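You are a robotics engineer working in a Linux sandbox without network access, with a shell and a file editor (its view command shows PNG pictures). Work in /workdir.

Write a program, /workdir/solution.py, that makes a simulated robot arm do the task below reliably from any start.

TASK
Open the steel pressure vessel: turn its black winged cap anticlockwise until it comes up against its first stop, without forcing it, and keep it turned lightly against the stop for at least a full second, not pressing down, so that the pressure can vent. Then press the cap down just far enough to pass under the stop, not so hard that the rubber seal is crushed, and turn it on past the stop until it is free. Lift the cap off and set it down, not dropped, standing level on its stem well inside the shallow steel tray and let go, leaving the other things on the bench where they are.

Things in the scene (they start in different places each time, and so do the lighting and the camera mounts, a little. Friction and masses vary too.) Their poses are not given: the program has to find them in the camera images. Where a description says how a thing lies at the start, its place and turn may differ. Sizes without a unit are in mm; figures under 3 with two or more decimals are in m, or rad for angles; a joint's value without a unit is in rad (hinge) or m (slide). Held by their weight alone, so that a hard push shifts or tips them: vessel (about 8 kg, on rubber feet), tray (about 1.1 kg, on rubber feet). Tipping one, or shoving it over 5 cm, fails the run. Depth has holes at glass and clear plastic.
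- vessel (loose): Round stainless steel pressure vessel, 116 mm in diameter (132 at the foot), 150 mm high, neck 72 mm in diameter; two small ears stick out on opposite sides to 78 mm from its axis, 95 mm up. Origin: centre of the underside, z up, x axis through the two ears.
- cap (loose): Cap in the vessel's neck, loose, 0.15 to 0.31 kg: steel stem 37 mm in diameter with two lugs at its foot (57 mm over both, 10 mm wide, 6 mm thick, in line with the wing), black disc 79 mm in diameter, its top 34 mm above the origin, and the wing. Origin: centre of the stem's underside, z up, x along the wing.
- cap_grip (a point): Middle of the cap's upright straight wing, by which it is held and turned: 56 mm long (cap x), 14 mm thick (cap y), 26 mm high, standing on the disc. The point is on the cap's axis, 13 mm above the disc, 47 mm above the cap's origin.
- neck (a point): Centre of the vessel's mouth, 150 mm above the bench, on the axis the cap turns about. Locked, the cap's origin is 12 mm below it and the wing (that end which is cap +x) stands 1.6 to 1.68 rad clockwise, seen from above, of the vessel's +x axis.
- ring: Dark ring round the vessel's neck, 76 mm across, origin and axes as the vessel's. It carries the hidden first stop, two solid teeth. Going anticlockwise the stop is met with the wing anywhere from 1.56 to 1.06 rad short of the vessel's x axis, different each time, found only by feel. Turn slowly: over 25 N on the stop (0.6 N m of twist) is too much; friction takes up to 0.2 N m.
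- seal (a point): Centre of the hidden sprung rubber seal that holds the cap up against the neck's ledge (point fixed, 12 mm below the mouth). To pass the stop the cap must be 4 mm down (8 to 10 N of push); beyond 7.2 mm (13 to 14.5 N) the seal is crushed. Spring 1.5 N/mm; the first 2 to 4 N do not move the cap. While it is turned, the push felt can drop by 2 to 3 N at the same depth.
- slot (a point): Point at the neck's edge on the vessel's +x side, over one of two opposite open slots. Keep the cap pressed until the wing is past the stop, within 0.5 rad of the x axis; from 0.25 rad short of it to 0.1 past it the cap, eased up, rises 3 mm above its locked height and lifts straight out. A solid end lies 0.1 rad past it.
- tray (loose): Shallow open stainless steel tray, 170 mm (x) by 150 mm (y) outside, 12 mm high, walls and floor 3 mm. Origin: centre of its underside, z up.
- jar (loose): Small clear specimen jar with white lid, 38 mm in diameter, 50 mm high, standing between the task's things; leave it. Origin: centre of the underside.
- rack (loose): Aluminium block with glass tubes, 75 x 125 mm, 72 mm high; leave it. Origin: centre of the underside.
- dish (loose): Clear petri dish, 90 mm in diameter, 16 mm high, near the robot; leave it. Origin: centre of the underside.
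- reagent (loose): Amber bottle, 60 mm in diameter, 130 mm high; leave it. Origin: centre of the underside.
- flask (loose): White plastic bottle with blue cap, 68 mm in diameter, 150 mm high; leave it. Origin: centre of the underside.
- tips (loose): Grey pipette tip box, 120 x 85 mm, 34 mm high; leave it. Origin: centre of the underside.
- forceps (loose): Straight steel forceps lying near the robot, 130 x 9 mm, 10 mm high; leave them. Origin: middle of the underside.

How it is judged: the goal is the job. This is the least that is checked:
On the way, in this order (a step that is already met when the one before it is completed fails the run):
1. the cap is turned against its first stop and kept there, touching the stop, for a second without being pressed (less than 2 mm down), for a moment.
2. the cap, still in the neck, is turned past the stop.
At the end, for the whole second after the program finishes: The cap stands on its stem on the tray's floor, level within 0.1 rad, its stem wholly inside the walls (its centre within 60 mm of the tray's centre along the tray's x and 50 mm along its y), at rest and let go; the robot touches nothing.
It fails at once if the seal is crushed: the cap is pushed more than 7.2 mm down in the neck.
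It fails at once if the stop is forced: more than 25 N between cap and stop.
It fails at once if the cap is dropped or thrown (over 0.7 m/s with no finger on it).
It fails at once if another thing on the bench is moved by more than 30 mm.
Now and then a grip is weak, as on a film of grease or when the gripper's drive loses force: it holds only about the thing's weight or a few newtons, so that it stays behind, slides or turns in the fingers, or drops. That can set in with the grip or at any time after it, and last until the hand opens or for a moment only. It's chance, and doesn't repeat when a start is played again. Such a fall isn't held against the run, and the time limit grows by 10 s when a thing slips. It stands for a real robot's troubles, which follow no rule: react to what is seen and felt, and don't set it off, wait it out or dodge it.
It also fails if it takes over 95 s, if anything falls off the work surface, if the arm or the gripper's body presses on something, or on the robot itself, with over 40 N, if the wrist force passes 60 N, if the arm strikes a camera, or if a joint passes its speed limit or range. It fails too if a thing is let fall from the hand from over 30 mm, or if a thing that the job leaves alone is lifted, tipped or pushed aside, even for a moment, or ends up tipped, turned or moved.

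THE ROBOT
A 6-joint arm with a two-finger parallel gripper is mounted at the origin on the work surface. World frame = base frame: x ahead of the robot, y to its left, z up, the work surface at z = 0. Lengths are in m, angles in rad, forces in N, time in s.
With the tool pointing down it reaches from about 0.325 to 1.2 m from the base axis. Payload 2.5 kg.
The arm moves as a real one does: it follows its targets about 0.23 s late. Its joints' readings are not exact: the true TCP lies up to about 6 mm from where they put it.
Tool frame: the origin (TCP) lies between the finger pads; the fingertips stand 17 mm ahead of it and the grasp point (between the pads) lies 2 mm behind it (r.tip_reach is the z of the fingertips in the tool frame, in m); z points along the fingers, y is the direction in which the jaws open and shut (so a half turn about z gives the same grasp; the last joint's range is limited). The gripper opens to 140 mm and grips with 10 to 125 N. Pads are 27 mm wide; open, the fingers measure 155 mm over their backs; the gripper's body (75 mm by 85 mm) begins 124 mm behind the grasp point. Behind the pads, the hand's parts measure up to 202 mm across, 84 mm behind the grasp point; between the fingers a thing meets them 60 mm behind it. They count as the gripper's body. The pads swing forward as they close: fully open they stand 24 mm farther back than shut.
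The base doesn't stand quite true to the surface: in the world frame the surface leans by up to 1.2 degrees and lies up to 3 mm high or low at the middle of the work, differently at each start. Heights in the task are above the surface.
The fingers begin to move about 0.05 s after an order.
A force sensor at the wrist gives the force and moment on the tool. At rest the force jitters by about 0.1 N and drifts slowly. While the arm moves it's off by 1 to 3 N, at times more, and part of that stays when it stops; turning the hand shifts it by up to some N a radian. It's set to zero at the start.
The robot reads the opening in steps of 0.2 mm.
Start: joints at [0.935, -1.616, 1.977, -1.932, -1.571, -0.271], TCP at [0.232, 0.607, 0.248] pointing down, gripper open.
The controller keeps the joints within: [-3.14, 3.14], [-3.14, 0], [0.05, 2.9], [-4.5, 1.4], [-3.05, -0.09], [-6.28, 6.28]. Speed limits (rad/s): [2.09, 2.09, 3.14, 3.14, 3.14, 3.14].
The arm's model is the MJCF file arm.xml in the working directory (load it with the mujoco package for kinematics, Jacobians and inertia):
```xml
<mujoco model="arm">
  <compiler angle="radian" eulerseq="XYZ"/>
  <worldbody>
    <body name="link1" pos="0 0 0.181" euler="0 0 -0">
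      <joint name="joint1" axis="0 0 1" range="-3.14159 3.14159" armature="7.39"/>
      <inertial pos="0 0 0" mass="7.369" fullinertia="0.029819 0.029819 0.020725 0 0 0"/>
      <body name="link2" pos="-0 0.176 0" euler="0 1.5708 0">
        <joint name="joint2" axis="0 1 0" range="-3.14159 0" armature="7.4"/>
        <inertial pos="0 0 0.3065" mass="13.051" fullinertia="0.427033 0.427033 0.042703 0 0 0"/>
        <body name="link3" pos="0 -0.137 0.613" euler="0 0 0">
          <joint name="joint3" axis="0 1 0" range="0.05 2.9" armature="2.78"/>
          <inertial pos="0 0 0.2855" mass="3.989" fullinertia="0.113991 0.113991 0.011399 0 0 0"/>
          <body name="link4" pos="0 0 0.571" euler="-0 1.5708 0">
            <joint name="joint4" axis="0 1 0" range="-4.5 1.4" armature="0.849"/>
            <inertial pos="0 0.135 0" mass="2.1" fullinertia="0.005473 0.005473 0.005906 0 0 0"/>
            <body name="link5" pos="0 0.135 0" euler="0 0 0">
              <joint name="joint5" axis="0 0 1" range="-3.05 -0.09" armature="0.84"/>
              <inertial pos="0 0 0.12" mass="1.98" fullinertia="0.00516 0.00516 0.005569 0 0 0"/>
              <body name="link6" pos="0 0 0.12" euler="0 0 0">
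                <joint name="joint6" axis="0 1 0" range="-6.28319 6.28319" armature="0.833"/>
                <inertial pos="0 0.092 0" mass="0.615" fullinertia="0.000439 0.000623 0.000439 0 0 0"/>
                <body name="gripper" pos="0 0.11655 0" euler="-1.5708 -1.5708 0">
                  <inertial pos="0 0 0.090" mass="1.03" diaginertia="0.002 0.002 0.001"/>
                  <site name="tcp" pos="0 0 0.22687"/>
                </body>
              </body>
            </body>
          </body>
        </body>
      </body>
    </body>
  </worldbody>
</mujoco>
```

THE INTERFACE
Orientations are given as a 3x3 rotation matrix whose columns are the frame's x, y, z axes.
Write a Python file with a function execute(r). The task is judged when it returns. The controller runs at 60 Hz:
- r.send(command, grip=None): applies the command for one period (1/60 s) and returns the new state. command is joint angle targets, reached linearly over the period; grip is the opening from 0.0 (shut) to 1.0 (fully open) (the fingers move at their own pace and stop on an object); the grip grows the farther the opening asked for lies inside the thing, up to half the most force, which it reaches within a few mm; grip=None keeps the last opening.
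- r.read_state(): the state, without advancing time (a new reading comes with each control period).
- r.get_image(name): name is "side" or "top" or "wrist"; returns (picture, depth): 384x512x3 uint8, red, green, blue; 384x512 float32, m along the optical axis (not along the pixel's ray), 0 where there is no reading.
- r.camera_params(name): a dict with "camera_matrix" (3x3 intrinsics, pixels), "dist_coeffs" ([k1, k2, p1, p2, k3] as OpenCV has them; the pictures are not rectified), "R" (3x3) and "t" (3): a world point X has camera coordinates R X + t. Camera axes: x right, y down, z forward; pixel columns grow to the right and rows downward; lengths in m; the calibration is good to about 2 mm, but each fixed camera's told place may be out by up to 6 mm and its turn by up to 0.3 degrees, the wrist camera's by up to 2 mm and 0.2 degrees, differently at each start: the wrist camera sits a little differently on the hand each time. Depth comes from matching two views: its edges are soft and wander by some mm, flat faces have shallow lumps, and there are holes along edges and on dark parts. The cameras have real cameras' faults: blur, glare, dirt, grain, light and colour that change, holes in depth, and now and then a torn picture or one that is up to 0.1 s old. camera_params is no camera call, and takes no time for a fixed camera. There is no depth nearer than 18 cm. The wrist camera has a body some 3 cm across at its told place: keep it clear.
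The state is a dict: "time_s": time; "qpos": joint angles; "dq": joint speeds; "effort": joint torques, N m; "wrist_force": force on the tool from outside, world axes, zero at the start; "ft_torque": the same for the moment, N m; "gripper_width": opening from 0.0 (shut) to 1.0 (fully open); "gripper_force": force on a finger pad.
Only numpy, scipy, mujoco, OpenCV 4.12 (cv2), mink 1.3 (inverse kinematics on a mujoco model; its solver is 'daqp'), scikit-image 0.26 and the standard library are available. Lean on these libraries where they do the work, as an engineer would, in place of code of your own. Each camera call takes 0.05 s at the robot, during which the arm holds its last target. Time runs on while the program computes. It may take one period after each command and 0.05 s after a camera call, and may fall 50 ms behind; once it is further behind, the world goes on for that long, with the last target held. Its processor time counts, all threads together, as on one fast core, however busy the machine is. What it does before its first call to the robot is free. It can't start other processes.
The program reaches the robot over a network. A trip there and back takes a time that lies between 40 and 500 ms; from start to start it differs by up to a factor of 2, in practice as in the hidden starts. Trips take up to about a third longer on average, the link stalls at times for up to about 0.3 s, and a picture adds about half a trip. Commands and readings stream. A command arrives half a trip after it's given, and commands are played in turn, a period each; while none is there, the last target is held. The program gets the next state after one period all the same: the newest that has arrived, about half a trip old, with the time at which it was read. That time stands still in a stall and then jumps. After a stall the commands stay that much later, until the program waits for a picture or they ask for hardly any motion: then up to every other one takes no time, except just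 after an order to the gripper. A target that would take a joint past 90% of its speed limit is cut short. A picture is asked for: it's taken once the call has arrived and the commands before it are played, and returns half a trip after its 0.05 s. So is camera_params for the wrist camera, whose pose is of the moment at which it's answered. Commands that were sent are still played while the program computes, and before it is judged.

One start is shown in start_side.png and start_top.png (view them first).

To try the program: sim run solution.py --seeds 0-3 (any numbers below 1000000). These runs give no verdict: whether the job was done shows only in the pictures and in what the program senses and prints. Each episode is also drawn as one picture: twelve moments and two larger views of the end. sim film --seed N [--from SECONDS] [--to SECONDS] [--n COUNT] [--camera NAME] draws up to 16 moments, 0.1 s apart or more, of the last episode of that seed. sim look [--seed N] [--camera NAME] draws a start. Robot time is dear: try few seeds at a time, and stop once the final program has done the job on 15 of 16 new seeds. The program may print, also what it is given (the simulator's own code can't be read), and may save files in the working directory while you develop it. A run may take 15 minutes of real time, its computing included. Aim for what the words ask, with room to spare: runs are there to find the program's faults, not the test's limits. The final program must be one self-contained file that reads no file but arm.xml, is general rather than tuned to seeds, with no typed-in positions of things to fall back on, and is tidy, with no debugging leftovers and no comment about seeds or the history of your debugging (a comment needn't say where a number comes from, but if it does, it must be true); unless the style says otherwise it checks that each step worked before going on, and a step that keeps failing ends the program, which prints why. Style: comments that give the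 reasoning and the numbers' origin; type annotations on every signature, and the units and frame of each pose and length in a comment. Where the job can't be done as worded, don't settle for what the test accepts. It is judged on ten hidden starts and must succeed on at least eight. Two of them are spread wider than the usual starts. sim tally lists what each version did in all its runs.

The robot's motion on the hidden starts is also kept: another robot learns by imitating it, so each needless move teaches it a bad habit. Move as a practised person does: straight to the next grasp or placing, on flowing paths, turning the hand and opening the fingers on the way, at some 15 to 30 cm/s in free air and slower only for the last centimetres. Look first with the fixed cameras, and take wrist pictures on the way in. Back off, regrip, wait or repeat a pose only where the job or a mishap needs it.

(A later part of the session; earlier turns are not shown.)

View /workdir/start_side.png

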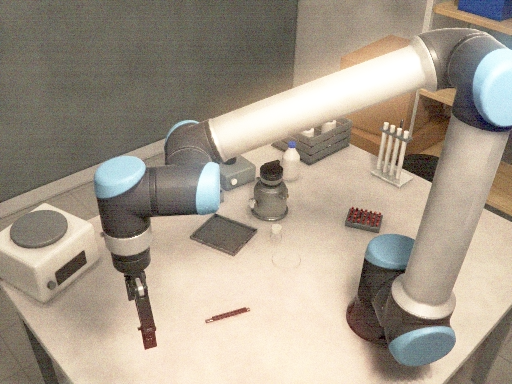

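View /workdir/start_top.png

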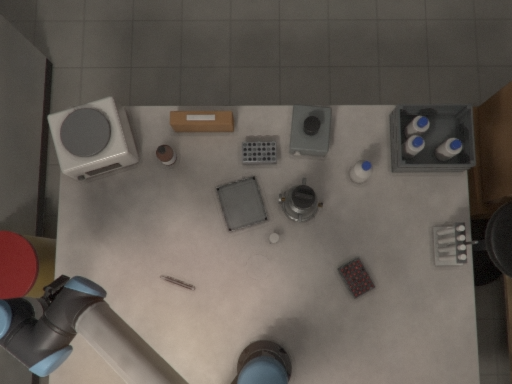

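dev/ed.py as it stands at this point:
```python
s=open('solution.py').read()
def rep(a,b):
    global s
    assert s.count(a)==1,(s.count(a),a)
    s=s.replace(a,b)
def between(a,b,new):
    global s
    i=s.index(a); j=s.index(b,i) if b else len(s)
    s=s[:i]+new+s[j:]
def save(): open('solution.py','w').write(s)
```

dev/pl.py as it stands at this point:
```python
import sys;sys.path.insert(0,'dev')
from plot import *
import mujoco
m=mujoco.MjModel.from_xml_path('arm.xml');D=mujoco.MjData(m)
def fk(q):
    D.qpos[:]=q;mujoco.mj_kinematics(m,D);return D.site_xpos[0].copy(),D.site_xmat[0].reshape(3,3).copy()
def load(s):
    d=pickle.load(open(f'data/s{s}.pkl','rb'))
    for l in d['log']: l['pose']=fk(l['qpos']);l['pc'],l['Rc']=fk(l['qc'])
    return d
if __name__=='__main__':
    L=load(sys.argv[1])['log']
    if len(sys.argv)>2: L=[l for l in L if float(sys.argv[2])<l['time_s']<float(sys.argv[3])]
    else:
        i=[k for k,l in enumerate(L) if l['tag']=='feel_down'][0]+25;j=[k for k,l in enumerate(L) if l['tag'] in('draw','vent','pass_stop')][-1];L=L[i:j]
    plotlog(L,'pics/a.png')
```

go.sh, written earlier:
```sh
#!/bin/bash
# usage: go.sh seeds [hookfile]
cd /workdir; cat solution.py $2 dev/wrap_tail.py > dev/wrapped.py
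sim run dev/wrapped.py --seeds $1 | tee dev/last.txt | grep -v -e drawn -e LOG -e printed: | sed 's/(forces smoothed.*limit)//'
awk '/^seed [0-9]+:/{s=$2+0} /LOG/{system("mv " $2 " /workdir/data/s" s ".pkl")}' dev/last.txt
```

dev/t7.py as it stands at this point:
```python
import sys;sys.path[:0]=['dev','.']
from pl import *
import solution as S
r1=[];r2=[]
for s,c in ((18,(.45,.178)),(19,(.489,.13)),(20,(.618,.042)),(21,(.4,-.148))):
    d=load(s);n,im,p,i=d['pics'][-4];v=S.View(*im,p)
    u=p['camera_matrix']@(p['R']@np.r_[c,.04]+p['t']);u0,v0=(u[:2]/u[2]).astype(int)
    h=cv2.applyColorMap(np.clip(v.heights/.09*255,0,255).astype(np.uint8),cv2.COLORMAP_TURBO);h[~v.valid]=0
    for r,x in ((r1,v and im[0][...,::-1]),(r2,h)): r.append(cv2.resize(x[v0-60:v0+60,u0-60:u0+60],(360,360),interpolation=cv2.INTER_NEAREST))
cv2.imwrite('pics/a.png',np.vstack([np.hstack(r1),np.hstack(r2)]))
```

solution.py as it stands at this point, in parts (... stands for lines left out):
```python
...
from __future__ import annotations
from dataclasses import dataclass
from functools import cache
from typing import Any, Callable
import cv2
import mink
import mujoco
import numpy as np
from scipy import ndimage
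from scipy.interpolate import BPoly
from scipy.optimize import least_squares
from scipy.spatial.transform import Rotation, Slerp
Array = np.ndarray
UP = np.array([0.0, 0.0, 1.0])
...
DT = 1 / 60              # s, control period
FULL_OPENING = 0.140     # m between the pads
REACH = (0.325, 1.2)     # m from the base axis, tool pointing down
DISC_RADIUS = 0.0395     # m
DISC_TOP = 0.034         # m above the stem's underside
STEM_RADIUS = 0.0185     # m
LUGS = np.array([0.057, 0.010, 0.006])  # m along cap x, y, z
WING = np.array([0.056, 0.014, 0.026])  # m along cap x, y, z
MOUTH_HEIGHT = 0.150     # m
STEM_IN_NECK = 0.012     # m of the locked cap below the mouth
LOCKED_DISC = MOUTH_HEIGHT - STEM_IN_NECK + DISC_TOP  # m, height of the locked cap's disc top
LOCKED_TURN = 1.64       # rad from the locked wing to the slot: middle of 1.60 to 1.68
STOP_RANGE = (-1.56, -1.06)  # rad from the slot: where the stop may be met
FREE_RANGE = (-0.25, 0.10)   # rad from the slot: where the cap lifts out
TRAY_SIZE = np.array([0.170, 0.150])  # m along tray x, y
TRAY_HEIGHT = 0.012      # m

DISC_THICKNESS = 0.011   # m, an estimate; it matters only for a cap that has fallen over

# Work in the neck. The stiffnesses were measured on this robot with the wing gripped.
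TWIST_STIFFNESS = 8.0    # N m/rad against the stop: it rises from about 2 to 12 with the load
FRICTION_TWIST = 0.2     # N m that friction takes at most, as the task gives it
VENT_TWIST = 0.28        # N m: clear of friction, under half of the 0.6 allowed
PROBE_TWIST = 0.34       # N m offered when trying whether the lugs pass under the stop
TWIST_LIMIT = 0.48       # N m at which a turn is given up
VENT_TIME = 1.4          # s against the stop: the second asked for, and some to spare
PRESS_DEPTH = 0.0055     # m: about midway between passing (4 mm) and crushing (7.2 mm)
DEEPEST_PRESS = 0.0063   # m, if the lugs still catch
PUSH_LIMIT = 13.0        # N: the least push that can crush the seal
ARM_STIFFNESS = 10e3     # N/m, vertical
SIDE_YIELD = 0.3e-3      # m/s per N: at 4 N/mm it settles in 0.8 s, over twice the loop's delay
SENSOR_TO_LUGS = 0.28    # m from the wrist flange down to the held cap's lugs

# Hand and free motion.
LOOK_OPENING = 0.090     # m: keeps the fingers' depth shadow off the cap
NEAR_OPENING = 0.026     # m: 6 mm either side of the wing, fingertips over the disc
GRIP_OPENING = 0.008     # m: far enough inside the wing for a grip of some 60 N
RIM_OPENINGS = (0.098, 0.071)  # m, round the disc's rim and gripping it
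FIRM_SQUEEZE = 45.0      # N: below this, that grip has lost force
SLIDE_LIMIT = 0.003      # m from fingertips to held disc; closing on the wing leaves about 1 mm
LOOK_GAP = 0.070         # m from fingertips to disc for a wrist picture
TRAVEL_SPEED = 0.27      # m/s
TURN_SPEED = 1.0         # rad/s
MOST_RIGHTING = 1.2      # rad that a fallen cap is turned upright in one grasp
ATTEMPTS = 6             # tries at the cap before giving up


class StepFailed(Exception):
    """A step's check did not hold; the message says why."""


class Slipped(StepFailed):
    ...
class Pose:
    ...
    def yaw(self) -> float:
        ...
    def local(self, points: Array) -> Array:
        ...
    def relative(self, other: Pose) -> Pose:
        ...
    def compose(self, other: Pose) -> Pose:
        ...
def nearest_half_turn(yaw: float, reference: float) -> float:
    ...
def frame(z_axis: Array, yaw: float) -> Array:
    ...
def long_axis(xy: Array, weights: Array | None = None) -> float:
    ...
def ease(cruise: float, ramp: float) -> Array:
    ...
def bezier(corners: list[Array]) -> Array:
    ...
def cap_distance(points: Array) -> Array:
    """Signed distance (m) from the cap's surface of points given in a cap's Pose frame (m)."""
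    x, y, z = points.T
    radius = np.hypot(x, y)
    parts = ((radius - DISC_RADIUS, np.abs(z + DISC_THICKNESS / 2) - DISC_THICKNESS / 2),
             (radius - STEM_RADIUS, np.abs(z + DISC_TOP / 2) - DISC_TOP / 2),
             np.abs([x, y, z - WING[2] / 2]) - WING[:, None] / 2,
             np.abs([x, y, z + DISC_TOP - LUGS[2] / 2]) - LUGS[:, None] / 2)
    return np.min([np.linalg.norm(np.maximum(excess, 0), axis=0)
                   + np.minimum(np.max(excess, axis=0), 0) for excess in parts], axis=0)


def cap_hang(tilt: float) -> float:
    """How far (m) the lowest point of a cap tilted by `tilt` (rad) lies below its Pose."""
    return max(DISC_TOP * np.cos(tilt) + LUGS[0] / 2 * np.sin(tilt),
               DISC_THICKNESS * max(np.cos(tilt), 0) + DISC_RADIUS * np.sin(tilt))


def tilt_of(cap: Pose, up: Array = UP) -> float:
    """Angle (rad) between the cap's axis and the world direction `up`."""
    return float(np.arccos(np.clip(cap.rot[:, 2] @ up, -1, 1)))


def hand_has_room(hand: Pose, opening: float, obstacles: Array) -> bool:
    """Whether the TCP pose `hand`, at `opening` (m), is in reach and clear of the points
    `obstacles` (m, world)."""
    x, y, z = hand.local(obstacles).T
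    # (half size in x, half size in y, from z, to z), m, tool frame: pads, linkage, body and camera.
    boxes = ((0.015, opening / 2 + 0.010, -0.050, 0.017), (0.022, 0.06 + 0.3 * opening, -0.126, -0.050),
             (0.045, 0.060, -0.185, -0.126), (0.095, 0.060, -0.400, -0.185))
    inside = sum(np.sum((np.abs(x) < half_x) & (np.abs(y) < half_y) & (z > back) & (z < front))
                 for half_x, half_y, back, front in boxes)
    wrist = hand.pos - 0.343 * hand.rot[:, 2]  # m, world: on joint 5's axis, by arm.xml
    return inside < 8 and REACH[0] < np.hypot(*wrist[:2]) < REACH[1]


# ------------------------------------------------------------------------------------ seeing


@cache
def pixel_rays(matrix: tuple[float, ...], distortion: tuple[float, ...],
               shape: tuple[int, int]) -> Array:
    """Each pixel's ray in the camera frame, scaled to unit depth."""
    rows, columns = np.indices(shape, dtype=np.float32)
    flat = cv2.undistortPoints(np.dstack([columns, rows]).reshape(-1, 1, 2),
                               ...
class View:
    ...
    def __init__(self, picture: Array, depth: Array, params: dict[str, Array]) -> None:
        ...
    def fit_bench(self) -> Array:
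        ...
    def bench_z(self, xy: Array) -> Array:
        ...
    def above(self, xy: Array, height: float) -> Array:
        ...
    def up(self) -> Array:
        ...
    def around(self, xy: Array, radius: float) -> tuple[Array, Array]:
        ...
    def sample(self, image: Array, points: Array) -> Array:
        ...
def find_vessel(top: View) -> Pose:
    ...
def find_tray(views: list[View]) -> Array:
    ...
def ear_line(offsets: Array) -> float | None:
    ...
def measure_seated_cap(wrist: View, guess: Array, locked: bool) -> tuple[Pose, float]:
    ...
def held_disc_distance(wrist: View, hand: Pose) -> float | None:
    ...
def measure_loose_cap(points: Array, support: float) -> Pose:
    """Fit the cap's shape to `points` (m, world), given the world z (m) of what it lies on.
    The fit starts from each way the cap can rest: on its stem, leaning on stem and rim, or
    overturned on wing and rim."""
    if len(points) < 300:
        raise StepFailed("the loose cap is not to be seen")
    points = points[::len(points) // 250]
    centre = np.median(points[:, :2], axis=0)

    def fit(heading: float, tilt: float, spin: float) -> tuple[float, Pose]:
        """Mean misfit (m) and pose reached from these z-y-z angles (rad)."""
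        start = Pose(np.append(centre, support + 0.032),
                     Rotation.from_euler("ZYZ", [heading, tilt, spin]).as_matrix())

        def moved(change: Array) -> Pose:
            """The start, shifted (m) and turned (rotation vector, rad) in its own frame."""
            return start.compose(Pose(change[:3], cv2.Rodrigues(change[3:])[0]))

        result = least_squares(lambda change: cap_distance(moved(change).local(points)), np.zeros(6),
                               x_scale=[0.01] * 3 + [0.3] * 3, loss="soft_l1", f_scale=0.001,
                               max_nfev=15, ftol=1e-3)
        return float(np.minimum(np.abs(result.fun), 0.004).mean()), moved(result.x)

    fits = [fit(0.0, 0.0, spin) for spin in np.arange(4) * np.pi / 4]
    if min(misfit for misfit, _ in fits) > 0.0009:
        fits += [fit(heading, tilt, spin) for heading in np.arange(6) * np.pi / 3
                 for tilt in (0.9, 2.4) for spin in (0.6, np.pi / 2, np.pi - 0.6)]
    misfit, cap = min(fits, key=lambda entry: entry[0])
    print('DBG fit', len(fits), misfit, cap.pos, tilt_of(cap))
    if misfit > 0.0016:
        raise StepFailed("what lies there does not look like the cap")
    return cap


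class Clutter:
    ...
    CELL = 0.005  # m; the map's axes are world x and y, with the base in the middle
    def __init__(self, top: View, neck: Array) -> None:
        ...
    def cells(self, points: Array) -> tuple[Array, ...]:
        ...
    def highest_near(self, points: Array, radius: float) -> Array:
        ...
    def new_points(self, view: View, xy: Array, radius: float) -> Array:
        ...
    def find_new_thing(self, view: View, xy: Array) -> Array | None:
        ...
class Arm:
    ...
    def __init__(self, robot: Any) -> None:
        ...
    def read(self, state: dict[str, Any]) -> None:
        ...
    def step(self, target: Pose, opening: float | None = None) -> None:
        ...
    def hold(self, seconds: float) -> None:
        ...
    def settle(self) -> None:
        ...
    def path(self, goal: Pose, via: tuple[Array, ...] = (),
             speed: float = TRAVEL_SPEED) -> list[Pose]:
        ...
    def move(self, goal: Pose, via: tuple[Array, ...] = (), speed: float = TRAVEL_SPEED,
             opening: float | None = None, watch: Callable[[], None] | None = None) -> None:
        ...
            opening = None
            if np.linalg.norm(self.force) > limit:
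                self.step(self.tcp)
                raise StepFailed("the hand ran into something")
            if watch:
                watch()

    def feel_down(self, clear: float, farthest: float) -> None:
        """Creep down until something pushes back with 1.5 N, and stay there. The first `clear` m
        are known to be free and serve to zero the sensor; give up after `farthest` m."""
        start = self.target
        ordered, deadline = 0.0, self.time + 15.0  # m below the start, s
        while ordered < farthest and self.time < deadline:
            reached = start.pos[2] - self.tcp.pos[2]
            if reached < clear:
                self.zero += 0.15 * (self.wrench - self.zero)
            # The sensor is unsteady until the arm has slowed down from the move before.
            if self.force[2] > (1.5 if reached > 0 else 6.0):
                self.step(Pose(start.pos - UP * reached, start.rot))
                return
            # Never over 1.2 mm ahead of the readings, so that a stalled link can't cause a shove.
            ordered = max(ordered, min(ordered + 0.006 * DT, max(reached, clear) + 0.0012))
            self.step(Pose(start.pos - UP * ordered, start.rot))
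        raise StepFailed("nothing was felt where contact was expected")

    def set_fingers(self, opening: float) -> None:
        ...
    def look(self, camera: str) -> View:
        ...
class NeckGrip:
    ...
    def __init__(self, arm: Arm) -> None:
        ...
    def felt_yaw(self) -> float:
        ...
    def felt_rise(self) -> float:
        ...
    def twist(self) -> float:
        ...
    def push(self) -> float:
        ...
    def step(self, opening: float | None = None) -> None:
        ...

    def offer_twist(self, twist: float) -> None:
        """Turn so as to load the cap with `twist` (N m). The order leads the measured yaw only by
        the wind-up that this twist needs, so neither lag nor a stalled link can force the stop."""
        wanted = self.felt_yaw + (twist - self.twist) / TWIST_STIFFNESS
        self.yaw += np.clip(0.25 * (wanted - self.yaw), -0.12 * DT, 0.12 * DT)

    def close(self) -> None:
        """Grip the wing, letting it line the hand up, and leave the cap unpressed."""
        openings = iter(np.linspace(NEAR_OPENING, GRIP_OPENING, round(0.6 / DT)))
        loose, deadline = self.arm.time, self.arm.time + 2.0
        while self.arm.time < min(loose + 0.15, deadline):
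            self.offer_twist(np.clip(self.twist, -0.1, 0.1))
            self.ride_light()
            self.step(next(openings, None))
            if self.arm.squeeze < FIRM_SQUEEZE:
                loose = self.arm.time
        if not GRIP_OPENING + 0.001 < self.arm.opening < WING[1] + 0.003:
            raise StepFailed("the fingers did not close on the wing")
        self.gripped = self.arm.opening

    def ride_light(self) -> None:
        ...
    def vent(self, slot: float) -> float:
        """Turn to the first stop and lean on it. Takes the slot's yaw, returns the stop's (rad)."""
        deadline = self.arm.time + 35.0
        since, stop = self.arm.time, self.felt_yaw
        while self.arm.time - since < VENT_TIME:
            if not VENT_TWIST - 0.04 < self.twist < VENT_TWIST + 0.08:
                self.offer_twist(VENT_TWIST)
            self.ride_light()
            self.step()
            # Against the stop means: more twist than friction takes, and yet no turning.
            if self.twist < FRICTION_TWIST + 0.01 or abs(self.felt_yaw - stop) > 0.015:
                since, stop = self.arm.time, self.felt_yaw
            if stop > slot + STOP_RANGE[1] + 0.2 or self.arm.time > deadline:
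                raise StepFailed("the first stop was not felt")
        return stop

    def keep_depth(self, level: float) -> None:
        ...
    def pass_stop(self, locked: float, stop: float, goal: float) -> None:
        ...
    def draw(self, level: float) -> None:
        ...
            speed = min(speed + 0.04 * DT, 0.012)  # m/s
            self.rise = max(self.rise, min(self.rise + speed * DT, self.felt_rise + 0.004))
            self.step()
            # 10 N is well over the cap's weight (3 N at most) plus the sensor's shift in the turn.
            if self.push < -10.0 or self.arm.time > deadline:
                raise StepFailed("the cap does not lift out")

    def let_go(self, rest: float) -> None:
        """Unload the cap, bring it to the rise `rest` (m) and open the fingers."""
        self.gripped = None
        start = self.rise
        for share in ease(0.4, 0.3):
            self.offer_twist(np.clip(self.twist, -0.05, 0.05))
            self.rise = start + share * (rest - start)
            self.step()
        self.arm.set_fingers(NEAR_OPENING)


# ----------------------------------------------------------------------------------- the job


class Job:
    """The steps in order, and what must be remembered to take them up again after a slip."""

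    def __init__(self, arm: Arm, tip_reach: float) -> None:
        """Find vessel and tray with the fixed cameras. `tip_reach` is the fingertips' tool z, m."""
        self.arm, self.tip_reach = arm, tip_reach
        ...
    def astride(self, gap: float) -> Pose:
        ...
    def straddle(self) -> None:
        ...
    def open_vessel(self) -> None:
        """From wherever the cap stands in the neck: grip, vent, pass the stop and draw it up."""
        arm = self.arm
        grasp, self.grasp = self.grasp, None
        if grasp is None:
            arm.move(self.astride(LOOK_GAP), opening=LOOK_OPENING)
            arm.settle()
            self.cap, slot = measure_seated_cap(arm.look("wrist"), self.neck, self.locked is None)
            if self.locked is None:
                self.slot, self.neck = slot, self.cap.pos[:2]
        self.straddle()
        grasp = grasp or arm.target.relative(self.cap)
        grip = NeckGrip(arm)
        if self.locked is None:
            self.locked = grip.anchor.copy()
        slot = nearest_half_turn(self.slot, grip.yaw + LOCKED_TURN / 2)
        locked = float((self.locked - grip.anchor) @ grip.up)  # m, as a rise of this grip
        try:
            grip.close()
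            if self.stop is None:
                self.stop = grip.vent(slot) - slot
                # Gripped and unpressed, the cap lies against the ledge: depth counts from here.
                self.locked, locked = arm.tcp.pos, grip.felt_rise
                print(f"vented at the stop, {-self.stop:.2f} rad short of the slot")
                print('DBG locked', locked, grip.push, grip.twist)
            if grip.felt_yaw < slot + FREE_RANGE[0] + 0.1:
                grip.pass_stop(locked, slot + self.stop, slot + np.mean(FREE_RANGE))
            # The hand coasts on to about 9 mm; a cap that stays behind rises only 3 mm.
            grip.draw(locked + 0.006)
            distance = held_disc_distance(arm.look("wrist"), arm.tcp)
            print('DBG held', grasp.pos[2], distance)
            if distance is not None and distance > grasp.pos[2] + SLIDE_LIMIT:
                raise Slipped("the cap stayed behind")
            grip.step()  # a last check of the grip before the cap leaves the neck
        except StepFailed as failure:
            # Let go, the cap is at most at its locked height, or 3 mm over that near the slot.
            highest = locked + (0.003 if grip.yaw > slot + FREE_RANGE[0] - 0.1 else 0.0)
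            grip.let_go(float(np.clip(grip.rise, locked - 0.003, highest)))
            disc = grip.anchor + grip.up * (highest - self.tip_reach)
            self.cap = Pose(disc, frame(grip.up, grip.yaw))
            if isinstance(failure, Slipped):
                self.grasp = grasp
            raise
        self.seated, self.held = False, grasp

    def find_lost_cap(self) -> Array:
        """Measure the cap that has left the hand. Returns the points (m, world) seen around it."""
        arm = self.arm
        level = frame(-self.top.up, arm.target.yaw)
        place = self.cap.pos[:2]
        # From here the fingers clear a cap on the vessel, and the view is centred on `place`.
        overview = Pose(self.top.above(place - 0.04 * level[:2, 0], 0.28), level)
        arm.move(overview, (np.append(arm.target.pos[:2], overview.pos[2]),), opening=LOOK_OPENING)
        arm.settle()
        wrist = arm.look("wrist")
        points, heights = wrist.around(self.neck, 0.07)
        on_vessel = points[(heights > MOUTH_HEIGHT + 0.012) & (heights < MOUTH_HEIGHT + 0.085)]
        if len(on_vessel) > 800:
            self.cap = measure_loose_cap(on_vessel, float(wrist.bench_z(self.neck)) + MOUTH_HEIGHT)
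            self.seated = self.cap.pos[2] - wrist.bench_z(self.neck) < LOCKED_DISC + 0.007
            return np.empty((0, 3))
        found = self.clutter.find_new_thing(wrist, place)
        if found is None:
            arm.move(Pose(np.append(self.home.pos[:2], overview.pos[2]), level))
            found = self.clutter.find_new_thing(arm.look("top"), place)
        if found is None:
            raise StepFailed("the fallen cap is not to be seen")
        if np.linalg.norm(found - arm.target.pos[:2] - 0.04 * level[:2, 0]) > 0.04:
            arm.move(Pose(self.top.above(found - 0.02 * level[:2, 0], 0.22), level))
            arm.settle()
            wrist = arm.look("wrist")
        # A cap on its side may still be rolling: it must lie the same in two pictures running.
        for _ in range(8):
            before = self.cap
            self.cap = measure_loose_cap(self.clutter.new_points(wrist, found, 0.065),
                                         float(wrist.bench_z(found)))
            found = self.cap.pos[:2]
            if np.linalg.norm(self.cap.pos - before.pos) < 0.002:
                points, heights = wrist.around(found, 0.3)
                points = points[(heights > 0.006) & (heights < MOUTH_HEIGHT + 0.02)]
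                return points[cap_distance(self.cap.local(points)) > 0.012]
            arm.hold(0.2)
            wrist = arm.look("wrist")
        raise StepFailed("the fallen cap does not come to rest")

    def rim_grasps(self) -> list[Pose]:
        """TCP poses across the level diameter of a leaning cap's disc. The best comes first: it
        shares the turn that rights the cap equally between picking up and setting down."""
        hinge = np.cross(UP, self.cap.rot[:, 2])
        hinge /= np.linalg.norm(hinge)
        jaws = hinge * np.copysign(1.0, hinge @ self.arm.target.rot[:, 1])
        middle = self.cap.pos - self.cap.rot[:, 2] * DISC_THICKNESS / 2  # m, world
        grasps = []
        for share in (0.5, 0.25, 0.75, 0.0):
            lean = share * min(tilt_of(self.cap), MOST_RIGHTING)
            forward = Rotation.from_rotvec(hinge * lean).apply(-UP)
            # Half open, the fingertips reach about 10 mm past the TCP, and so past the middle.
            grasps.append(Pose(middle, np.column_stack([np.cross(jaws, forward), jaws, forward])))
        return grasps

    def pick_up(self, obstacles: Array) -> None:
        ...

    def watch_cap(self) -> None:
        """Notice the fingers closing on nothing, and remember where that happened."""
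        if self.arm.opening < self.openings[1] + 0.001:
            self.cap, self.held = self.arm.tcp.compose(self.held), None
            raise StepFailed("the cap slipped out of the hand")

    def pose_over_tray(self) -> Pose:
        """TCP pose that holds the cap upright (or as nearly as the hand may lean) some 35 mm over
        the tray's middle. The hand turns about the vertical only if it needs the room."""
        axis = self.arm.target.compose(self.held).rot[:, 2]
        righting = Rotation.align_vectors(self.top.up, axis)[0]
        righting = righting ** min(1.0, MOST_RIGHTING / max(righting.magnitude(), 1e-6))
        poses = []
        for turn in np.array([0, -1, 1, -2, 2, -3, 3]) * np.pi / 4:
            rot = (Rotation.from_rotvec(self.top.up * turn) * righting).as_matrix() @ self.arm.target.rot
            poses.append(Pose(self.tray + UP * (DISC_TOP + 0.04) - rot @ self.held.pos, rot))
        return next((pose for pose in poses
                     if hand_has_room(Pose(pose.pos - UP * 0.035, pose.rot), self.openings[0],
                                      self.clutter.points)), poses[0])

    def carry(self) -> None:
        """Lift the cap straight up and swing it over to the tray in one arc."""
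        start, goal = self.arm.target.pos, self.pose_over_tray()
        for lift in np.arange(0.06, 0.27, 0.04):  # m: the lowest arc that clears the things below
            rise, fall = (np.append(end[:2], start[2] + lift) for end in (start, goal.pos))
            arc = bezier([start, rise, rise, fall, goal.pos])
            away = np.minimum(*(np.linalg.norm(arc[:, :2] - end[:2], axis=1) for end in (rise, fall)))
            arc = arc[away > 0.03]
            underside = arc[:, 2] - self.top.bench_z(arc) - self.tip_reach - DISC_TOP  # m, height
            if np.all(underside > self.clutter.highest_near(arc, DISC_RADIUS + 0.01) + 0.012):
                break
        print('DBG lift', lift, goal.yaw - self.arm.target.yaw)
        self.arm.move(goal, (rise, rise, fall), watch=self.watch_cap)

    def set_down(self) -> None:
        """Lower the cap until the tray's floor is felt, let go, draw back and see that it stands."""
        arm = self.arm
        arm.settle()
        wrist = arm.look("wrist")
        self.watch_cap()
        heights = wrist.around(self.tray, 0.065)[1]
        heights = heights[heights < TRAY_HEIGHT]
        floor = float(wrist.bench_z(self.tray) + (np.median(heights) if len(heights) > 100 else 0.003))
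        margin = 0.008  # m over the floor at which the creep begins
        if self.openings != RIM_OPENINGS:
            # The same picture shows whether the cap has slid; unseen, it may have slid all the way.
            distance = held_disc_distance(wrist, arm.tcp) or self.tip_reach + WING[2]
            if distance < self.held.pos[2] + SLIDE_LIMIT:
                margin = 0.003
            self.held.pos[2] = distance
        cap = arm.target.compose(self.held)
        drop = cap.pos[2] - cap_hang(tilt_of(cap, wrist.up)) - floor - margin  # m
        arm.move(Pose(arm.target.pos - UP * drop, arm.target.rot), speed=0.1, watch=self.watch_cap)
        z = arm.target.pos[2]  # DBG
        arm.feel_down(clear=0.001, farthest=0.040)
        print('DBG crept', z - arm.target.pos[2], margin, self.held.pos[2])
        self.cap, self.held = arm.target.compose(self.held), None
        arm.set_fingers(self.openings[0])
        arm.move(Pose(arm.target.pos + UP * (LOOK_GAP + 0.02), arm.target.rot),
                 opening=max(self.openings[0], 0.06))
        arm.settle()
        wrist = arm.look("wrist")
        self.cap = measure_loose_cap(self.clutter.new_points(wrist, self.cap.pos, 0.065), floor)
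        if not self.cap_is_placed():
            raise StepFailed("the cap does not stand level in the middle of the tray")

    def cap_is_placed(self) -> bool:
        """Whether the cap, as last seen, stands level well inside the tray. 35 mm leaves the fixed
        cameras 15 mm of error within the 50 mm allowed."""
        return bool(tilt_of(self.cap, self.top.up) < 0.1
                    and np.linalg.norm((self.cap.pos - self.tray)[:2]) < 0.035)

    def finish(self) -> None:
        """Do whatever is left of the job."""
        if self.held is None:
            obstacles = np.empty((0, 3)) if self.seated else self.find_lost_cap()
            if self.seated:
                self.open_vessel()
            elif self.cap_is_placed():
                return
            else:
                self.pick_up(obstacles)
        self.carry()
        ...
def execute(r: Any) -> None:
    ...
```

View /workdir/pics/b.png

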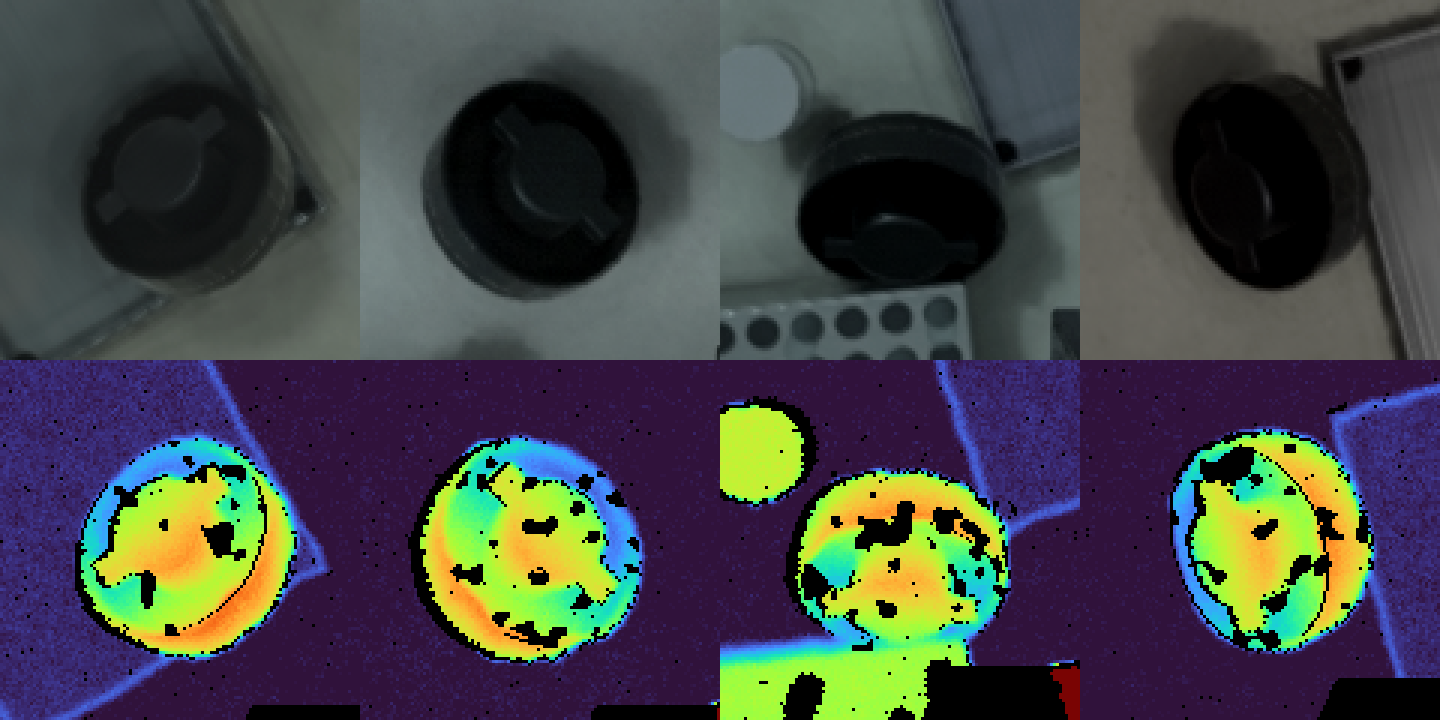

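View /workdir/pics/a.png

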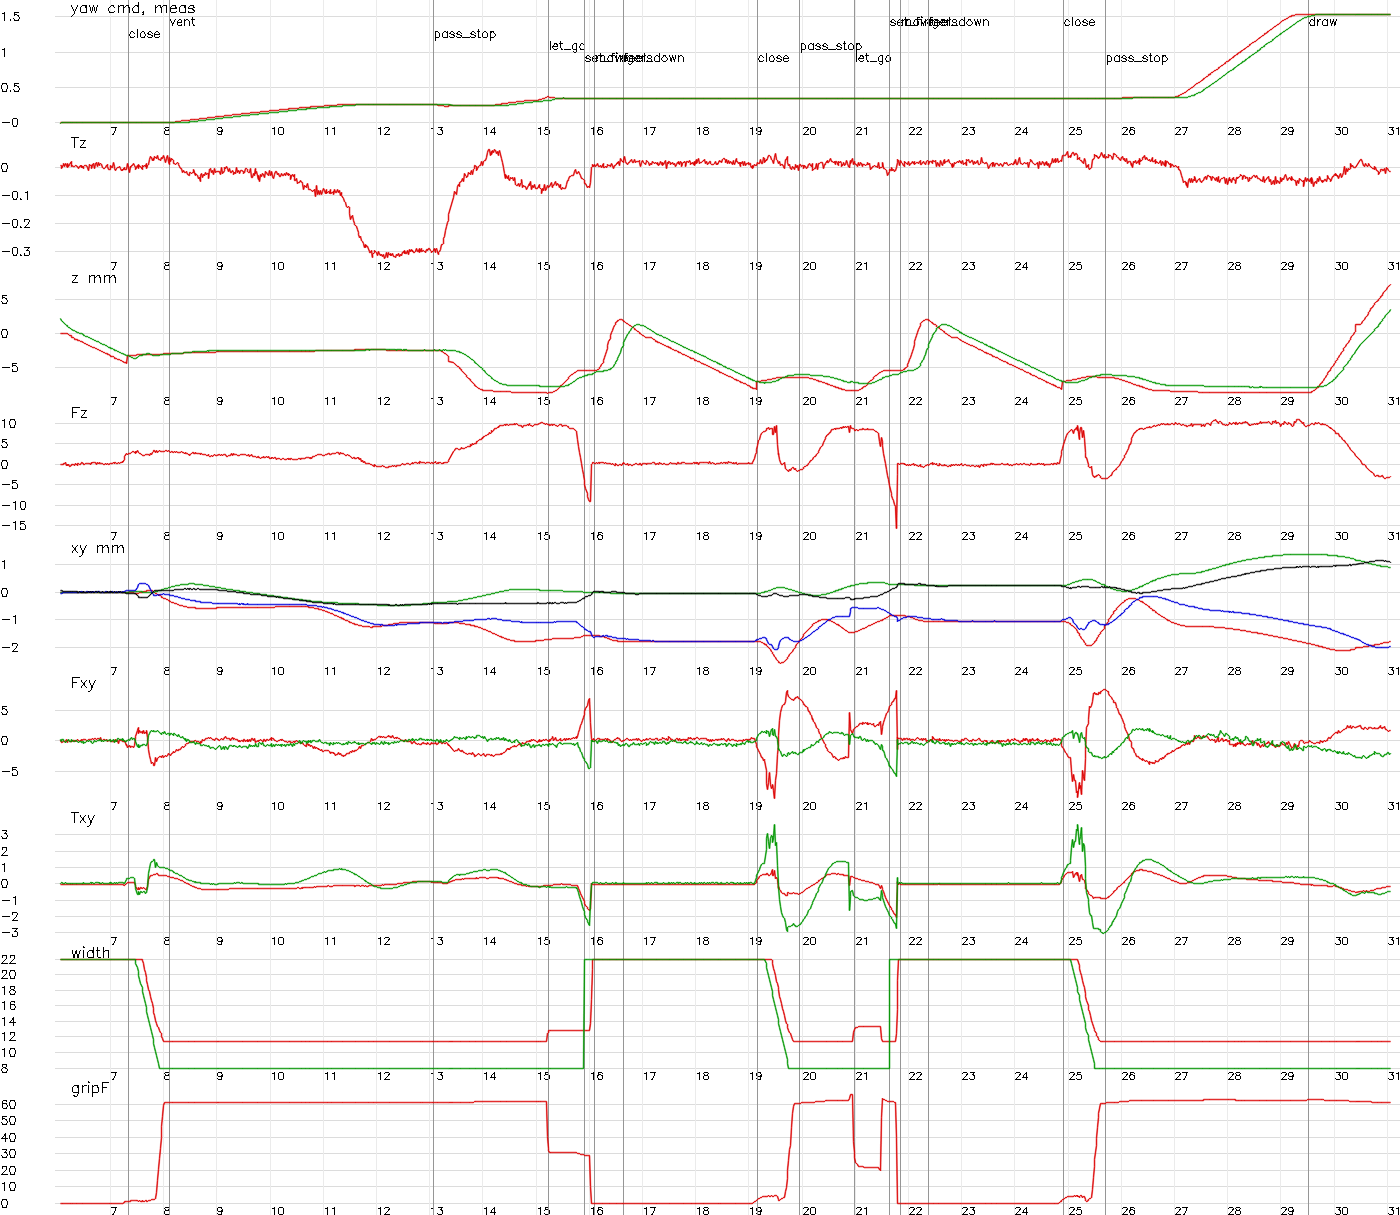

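```bash
cd /workdir; cat > dev/edit3.py <<'E'
from ed import *
between("DISC_THICKNESS = 0.011","\n# Work in the neck",'''# The disc is the lid of a hollow skirt; these sizes were fitted to pictures of an overturned cap.
DISC_THICKNESS = 0.008   # m
SKIRT_DEPTH = 0.026      # m below the disc's top
SKIRT_WALL = 0.003       # m
''')
rep('''             (radius - STEM_RADIUS,''','''             (np.abs(radius - DISC_RADIUS + SKIRT_WALL / 2) - SKIRT_WALL / 2,
              np.abs(z + SKIRT_DEPTH / 2) - SKIRT_DEPTH / 2),
             (radius - STEM_RADIUS,''')
save()
E
python dev/edit3.py; cat > dev/t8.py <<'E'
import sys,time;sys.path[:0]=['dev','.']
from pl import *
import solution as S
ims=[]
for s,c in ((18,(.45,.178)),(19,(.489,.13)),(20,(.618,.042)),(21,(.4,-.148))):
    d=load(f'f{s}');top=S.View(*d['pics'][0][1],d['pics'][0][2]);cl=S.Clutter(top,S.find_vessel(top).pos[:2])
    n,im,p,i=d['pics'][-4];v=S.View(*im,p);c=np.array(c)
    P=cl.new_points(v,c,.065);t=time.process_time()
    try: cap=S.measure_loose_cap(P,float(v.bench_z(c)))
    except Exception as e: print(e);continue
    print(time.process_time()-t)
    Q=cap.local(P);img=np.full((500,400,3),255,np.uint8)
    for z in range(-40,11,5): cv2.line(img,(0,100-z*8),(400,100-z*8),(200,200,200));cv2.putText(img,str(z),(0,100-z*8),0,.4,(0,0,255))
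    for r in range(0,50,5): cv2.line(img,(r*8,0),(r*8,500),(200,200,200))
    for q in Q*1e3: cv2.circle(img,(int(np.hypot(*q[:2])*8),int(100-q[2]*8)),1,(0,0,0),-1)
    ims.append(img)
cv2.imwrite('pics/a.png',np.hstack(ims))
E
python dev/t8.py
```

View /workdir/pics/a.png

```text
DBG fit 40 0.0010323737819943604 [0.45980546 0.18023211 0.03421246] 2.3818633887282923
0.50591678
DBG fit 40 0.0009449390748174574 [0.49242005 0.11706705 0.02785984] 2.405552945885084
0.4734442000000001
DBG fit 40 0.0010410880257798437 [0.6213628  0.04159207 0.02974933] 2.506564974477012
0.49208671000000015
DBG fit 40 0.0008692473277175713 [ 0.40286157 -0.13789908  0.03276674] 2.393580048777626
0.4829808190000002
```

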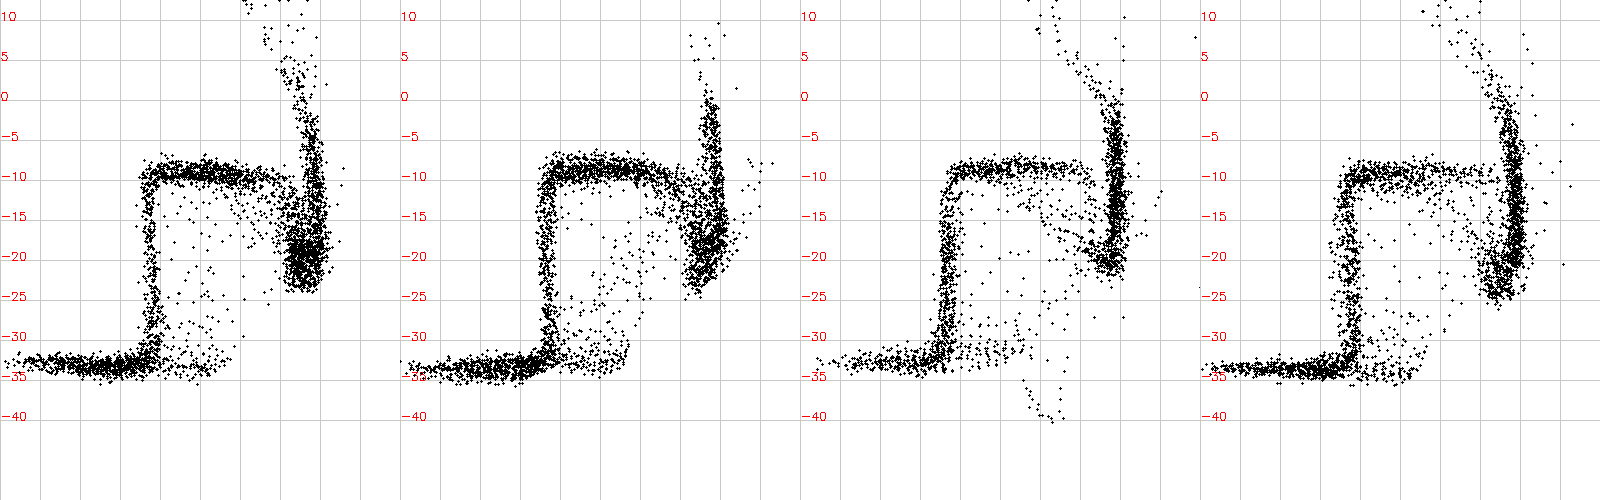

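```bash
cd /workdir; cat > dev/edit4.py <<'E'
from ed import *
rep("DISC_THICKNESS = 0.008","DISC_THICKNESS = 0.010")
rep("SKIRT_DEPTH = 0.026","SKIRT_DEPTH = 0.024")
rep("these sizes were fitted to pictures of an overturned cap","sizes read off depth pictures of an overturned cap")
rep("DISC_THICKNESS * max(np.cos(tilt), 0)","SKIRT_DEPTH * max(np.cos(tilt), 0)")
between("MOST_RIGHTING =","ATTEMPTS =","MOST_LEAN = 0.96         # rad off vertical: leaves hand and camera some 70 mm over the bench\n")
rep("# m, round the disc's rim and gripping it","# m, round the skirt of a fallen cap and gripping it")
rep("TRAY_HEIGHT = 0.012      # m\n","TRAY_HEIGHT = 0.012      # m\nTRAY_FLOOR = 0.003       # m\n")
rep("on its stem, leaning on stem and rim, or\n    overturned on wing and rim.","on its stem, on its skirt like a wheel, or\n    overturned on wing and rim.")
rep("for heading in np.arange(6) * np.pi / 3\n                 for tilt in (0.9, 2.4) for spin in (0.6, np.pi / 2, np.pi - 0.6)]","for heading in np.arange(8) * np.pi / 4\n                 for tilt in (np.pi / 2, 2.4) for spin in np.radians([30, 90, 150])]")
rep("misfit > 0.0016","misfit > 0.0015")
between("    # (half size in x","\n\n# ------------------------------------------------------------------------------------ seeing",'''    tips = 0.017 - 0.024 * (opening / FULL_OPENING) ** 2  # m: the pads draw back as they open
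    # (half size in x, half size in y, from z, to z), m, tool frame: pads, linkage, body, camera.
    boxes = ((0.015, opening / 2 + 0.010, -0.050, tips),
             (0.022, 0.060 + 0.3 * opening, -0.126, -0.050),
             (0.045, 0.060, -0.185, -0.126),
             (0.095, 0.060, -0.400, -0.185))
    inside = sum(np.sum((np.abs(x) < half_x) & (np.abs(y) < half_y) & (z > back) & (z < front))
                 for half_x, half_y, back, front in boxes)
    # By arm.xml joint 5 crosses the tool axis 343 mm behind the TCP and joint 4 lies 120 mm along
    # it. That joint's housing dips when the hand points away from the base.
    wrist = hand.pos - 0.343 * hand.rot[:, 2]  # m, world
    along = np.cross(np.cross(UP, wrist), hand.rot[:, 2])
    housing = wrist + 0.120 * along / np.linalg.norm(along)  # m, world
    inside += np.sum((np.linalg.norm(obstacles[:, :2] - housing[:2], axis=1) < 0.20)
                     & (obstacles[:, 2] > housing[2] - 0.07))
    return inside < 8 and REACH[0] < np.hypot(*wrist[:2]) < REACH[1]
''')
between("    def close(self)","        openings = iter",'''    def close(self, unpressed: bool) -> None:
        """Grip the wing, letting it line the hand up. The pads swing forward as they close, so if
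        the cap is to stay `unpressed`, the hand rises meanwhile."""
''')
rep('''0.1))
            self.ride_light()''','''0.1))
            if unpressed:
                self.ride_light()''')
rep("grip.close()","grip.close(unpressed=self.stop is None)")
between("    def let_go(","\n\n# ----------------------------------------------------------------------------------- the job",'''    def let_go(self, highest: float) -> None:
        """Ease the twist, come down to the rise `highest` (m) if above it, and open the fingers.
        A pressed cap is not raised first, as that could pull its lugs up against the teeth."""
        self.gripped = None
        start = self.rise
        for share in ease(0.3, 0.2):
            self.offer_twist(np.clip(self.twist, -0.05, 0.05))
            self.rise = start + share * min(highest - start, 0.0)
            self.step()
        self.arm.set_fingers(NEAR_OPENING)
''')
rep("grip.let_go(float(np.clip(grip.rise, locked - 0.003, highest)))","grip.let_go(highest)")
rep('''            self.cap, slot = measure_seated_cap(arm.look("wrist"), self.neck, self.locked is None)
''','''            wrist = arm.look("wrist")
            self.cap, slot = measure_seated_cap(wrist, self.neck, self.locked is None)
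            self.tray = wrist.above(self.tray[:2], 0.0)
''')
rep('''            raise StepFailed("the fallen cap is not to be seen")
''','''            raise StepFailed("the fallen cap is not to be seen")
        self.cap = Pose(self.top.above(found, 0.0), self.cap.rot)
''')
rep('''        # A cap on its side may still''','''        self.tray = wrist.above(self.tray[:2], 0.0)
        # A cap on its side may still''')
rep("across the level diameter of a leaning cap's disc","across the level diameter of a fallen cap's skirt")
between("        middle = self.cap.pos","            forward =",'''        middle = self.cap.pos - self.cap.rot[:, 2] * SKIRT_DEPTH / 2  # m, world
        grasps = []
        for lean in sorted(np.linspace(-0.5, 1.0, 10) * MOST_LEAN,
                           key=lambda lean: abs(lean - tilt_of(self.cap) / 2)):
''')
between("    def pose_over_tray","    def cap_is_placed",'''    def pose_over_tray(self) -> Pose:
        """TCP pose that holds the cap upright, or as nearly so as the hand has room to lean, 40 mm
        over the tray's middle. The hand turns about the vertical only if it needs the room."""
        cap = self.arm.target.compose(self.held)
        upright = Rotation.align_vectors(self.top.up, cap.rot[:, 2])[0]
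        askew = tilt_of(self.held, -UP)  # rad between the cap's axis and the hand's
        for lean in np.linspace(MOST_LEAN, 0.0, 5):
            righting = upright ** (1 - max(askew - lean, 0.0) / max(upright.magnitude(), 1e-6))
            for turn in sorted(np.radians(np.arange(-150, 151, 30)), key=abs):
                swing = Rotation.from_rotvec(self.top.up * turn) * righting
                rot = swing.as_matrix() @ self.arm.target.rot
                down = Pose(self.tray + UP * (TRAY_FLOOR + DISC_TOP) - rot @ self.held.pos, rot)
                if hand_has_room(down, self.openings[0], self.clutter.points):
                    return Pose(down.pos + UP * 0.04, rot)
        raise StepFailed("there is no room for the hand over the tray")

    def clears_clutter(self, path: list[Pose]) -> bool:
        """Whether hand and cap pass over everything on the bench along these TCP poses."""
        places = np.array([pose.compose(self.held).pos for pose in path])  # m, world
        away = np.linalg.norm(places[:, None, :2] - places[[0, -1], :2], axis=2).min(1) > 0.03
        underside = places[away, 2] - self.top.bench_z(places[away]) - DISC_RADIUS  # m, height
        below = self.clutter.highest_near(places[away], DISC_RADIUS + 0.01)
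        return bool(np.all(underside > below + 0.008)) and all(
            hand_has_room(pose, self.openings[1], self.clutter.points) for pose in path[15::15])

    def carry(self) -> None:
        """Lift the cap straight up and swing it over to the tray in the lowest arc that is clear."""
        start, goal = self.arm.target.pos, self.pose_over_tray()
        for lift in np.arange(0.06, 0.23, 0.04):  # m
            rise, fall = (np.append(end[:2], start[2] + lift) for end in (start, goal.pos))
            if self.clears_clutter(self.arm.path(goal, (rise, rise, fall))):
                break
        print('DBG lift', lift, goal.yaw - self.arm.target.yaw, goal.rot[:, 2], self.arm.target.rot[:, 2])
        self.arm.move(goal, (rise, rise, fall), watch=self.watch_cap)

    def set_down(self) -> None:
        """Lower the cap until the tray's floor is felt, let go, draw back and see that it stands."""
        arm = self.arm
        floor = self.tray[2] + TRAY_FLOOR  # m, world z
        margin = 0.008                     # m over the floor at which the creep begins
        if self.openings != RIM_OPENINGS:
            # One picture shows both the floor and how the cap hangs, so the creep can be short.
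            arm.settle()
            wrist = arm.look("wrist")
            heights = wrist.around(self.tray, 0.065)[1]
            if np.sum(heights < TRAY_HEIGHT) > 100:
                floor = float(wrist.bench_z(self.tray) + np.median(heights[heights < TRAY_HEIGHT]))
                margin = 0.003
            # A cap that has slid may slide on; one that is not seen may have slid all the way.
            distance = held_disc_distance(wrist, arm.tcp) or self.tip_reach + WING[2]
            if distance > self.held.pos[2] + SLIDE_LIMIT:
                margin = 0.008
            self.held.pos[2] = distance
        cap = arm.target.compose(self.held)
        drop = cap.pos[2] - cap_hang(tilt_of(cap, self.top.up)) - floor - margin  # m
        arm.move(Pose(arm.target.pos - UP * drop, arm.target.rot), speed=0.1, watch=self.watch_cap)
        z = arm.target.pos[2]  # DBG
        arm.feel_down(clear=0.001, farthest=0.040, watch=self.watch_cap)
        print('DBG crept', z - arm.target.pos[2], margin, self.held.pos[2])
        self.cap, self.held = arm.target.compose(self.held), None
        arm.set_fingers(self.openings[0])
        above = Pose(self.tray + UP * (DISC_TOP + self.tip_reach + 0.09),
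                     frame(-self.top.up, arm.target.yaw))
        arm.move(above, (arm.target.pos - 0.06 * arm.target.rot[:, 2],),
                 opening=max(self.openings[0], 0.06))
        arm.settle()
        points = self.clutter.new_points(arm.look("wrist"), self.cap.pos, 0.07)
        self.cap = measure_loose_cap(points, floor)
        if not self.cap_is_placed():
            raise StepFailed("the cap does not stand level in the middle of the tray")

''')
rep("def feel_down(self, clear: float, farthest: float) -> None:","def feel_down(self, clear: float, farthest: float,\n                  watch: Callable[[], None] | None = None) -> None:")
rep('''give up after `farthest` m."""''','''give up after `farthest` m.
        `watch` is called each period."""''')
rep('''ordered, start.rot))
''','''ordered, start.rot))
            if watch:
                watch()
''')
rep("between the cap's axis and the world direction `up`","between the cap's axis and the unit vector `up`, given in the same frame")
save()
E
python dev/edit4.py; dev/go.sh 18-21 dev/hook_drop.py
```

```text
seed 18: ran (38.08 s, 4.98 s of it while the program computed)
  peaks : {'wrist_N': 10.46, 'joint_speed': 0.31}
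    vented at the stop, 1.36 rad short of the slot
    DBG locked 0.0008012974298381406 0.300615778942675 0.3035866837288711
    INJECT weak 194
    17.1 s: the grip gave way
    DBG held 0.015758593455133318 0.01664692307677619
    DBG lift 0.06 0.000141734517152603 [ 0.01584915  0.00649244 -0.99985332] [ 0.02593294  0.0056807  -0.99964754]
    INJECT drop 45
    26.2 s: the cap slipped out of the hand
    DBG share 0.8573102951049805
    DBG fit 52 0.0008652366991581436 [ 0.45970964 -0.04237382  0.02958462] 2.429137089363379
    DBG fit 52 0.000917227748828596 [ 0.4597172  -0.04198081  0.02958937] 2.410148334523261
    28.6 s: there is no room to grip the fallen cap
    DBG share 0.8488578200340271
    DBG fit 52 0.0008863281341478815 [ 0.45987573 -0.04423133  0.02990363] 2.401549712903221
    DBG fit 52 0.0009191820585291284 [ 0.45937994 -0.04332845  0.02960396] 2.407696651771388
    31.1 s: there is no room to grip the fallen cap
    DBG share 0.8685603141784668
    DBG fit 52 0.0008805710316012444 [ 0.45946625 -0.04343389  0.02971308] 2.407564615545543
    DBG fit 52 0.0008081591992522164 [ 0.45968972 -0.0431031   0.02980061] 2.4062609594963225
    33.4 s: there is no room to grip the fallen cap
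    DBG share 0.8624343872070312
    DBG fit 52 0.0008892824275636522 [ 0.4596688  -0.04275294  0.02964364] 2.404900188491388
    DBG fit 52 0.0008165916977689276 [ 0.45927695 -0.0430707   0.02969554] 2.41729721142182
    35.6 s: there is no room to grip the fallen cap
    giving up after 6 tries, for the reasons above
seed 19: ran (46.47 s, 1.42 s of it while the program computed)
  peaks : {'wrist_N': 11.11, 'joint_speed': 0.32}
    vented at the stop, 1.06 rad short of the slot
    DBG locked 0.0006555802818297538 0.7682695828956708 0.31294588350281277
    INJECT weak 241
    21.5 s: the grip gave way
    DBG held 0.018216604796100124 0.018832902389304657
    DBG lift 0.06 0.00014999969829743165 [ 0.01214385  0.01143747 -0.99986085] [ 0.02205703  0.01285232 -0.9996741 ]
    INJECT drop 74
    25.6 s: the cap slipped out of the hand
    DBG share 0.8528726100921631
    DBG fit 52 0.0007639413403528211 [0.4398992  0.06687487 0.02547401] 2.4426574970934753
    DBG fit 52 0.0007127448460583235 [0.4404797  0.06724334 0.02577153] 2.4617780679165358
    DBG lift 0.06 1.069090522309421 [-0.20341734  0.79824901 -0.56693907] [-0.58131042 -0.5771941  -0.57351999]
    DBG crept 0.012012088923864128 0.008 -0.0008275617234116064
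    DBG fit 4 0.0007015086624015079 [0.44011369 0.30026581 0.04237866] 0.030312334404215054
    44.6 s: the cap stands in the tray
seed 20: ran (39.07 s, 2.76 s of it while the program computed)
  peaks : {'wrist_N': 10.88, 'joint_speed': 0.35}
    vented at the stop, 1.21 rad short of the slot
    DBG locked 0.0007782426245198535 0.9407974612986431 0.28531338403172685
    INJECT weak 97
    17.6 s: the grip gave way
    DBG held 0.017788779771740353 0.018286546286598385
    DBG lift 0.06 -0.00016785868004731697 [ 0.00994181 -0.0171369  -0.99980372] [ 0.02029551 -0.01716779 -0.99964662]
    INJECT drop 69
    28.7 s: the cap slipped out of the hand
    DBG share 0.6904768943786621
    DBG fit 52 0.0017864869712102933 [ 0.59879606 -0.0431574   0.04193823] 0.8644294841159639
    31.9 s: what lies there does not look like the cap
    DBG share 0.8403918743133545
    DBG fit 52 0.0016333554327332984 [ 0.59940711 -0.04201233  0.04263923] 0.8716936120183427
    33.7 s: what lies there does not look like the cap
    DBG share 0.8342713713645935
    DBG fit 52 0.00177097446688204 [ 0.5992791  -0.03912628  0.04556825] 0.8774142875151606
    35.2 s: what lies there does not look like the cap
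    DBG share 0.8446537256240845
    DBG fit 52 0.001767613916678167 [ 0.59884902 -0.04154975  0.04239232] 0.87905352216872
    36.6 s: what lies there does not look like the cap
    giving up after 6 tries, for the reasons above
seed 21: ran (39.27 s, 1.43 s of it while the program computed)
  peaks : {'wrist_N': 11.19, 'joint_speed': 0.43}
    vented at the stop, 1.42 rad short of the slot
    DBG locked 0.0005981373235284735 0.27909951933148375 0.2863455076576474
    INJECT weak 81
    13.7 s: the grip gave way
    DBG held 0.01777027641906417 0.01840173559790964
    DBG lift 0.06 -4.1724683642385685e-05 [-0.01347557 -0.00549495 -0.9998941 ] [-0.00825263 -0.00485863 -0.99995414]
    INJECT drop 51
    22.5 s: the cap slipped out of the hand
    DBG share 0.45883724093437195
    DBG fit 52 0.0006442987852880563 [ 0.30276408 -0.01335865  0.04288477] 0.8663179208038356
    DBG fit 52 0.0006384668486236961 [ 0.30419745 -0.01336389  0.04338456] 0.8464843890527332
    DBG lift 0.06 -0.00922868286038514 [ 0.09772241  0.3357897  -0.9368541 ] [-0.13996523 -0.44005652 -0.88699492]
    DBG crept 0.005057005483173671 0.008 -0.011203114567261434
    DBG fit 4 0.000593814630608164 [ 0.47133106 -0.04417286  0.04361728] 0.01399288772621268
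    37.3 s: the cap stands in the tray
4 run
```

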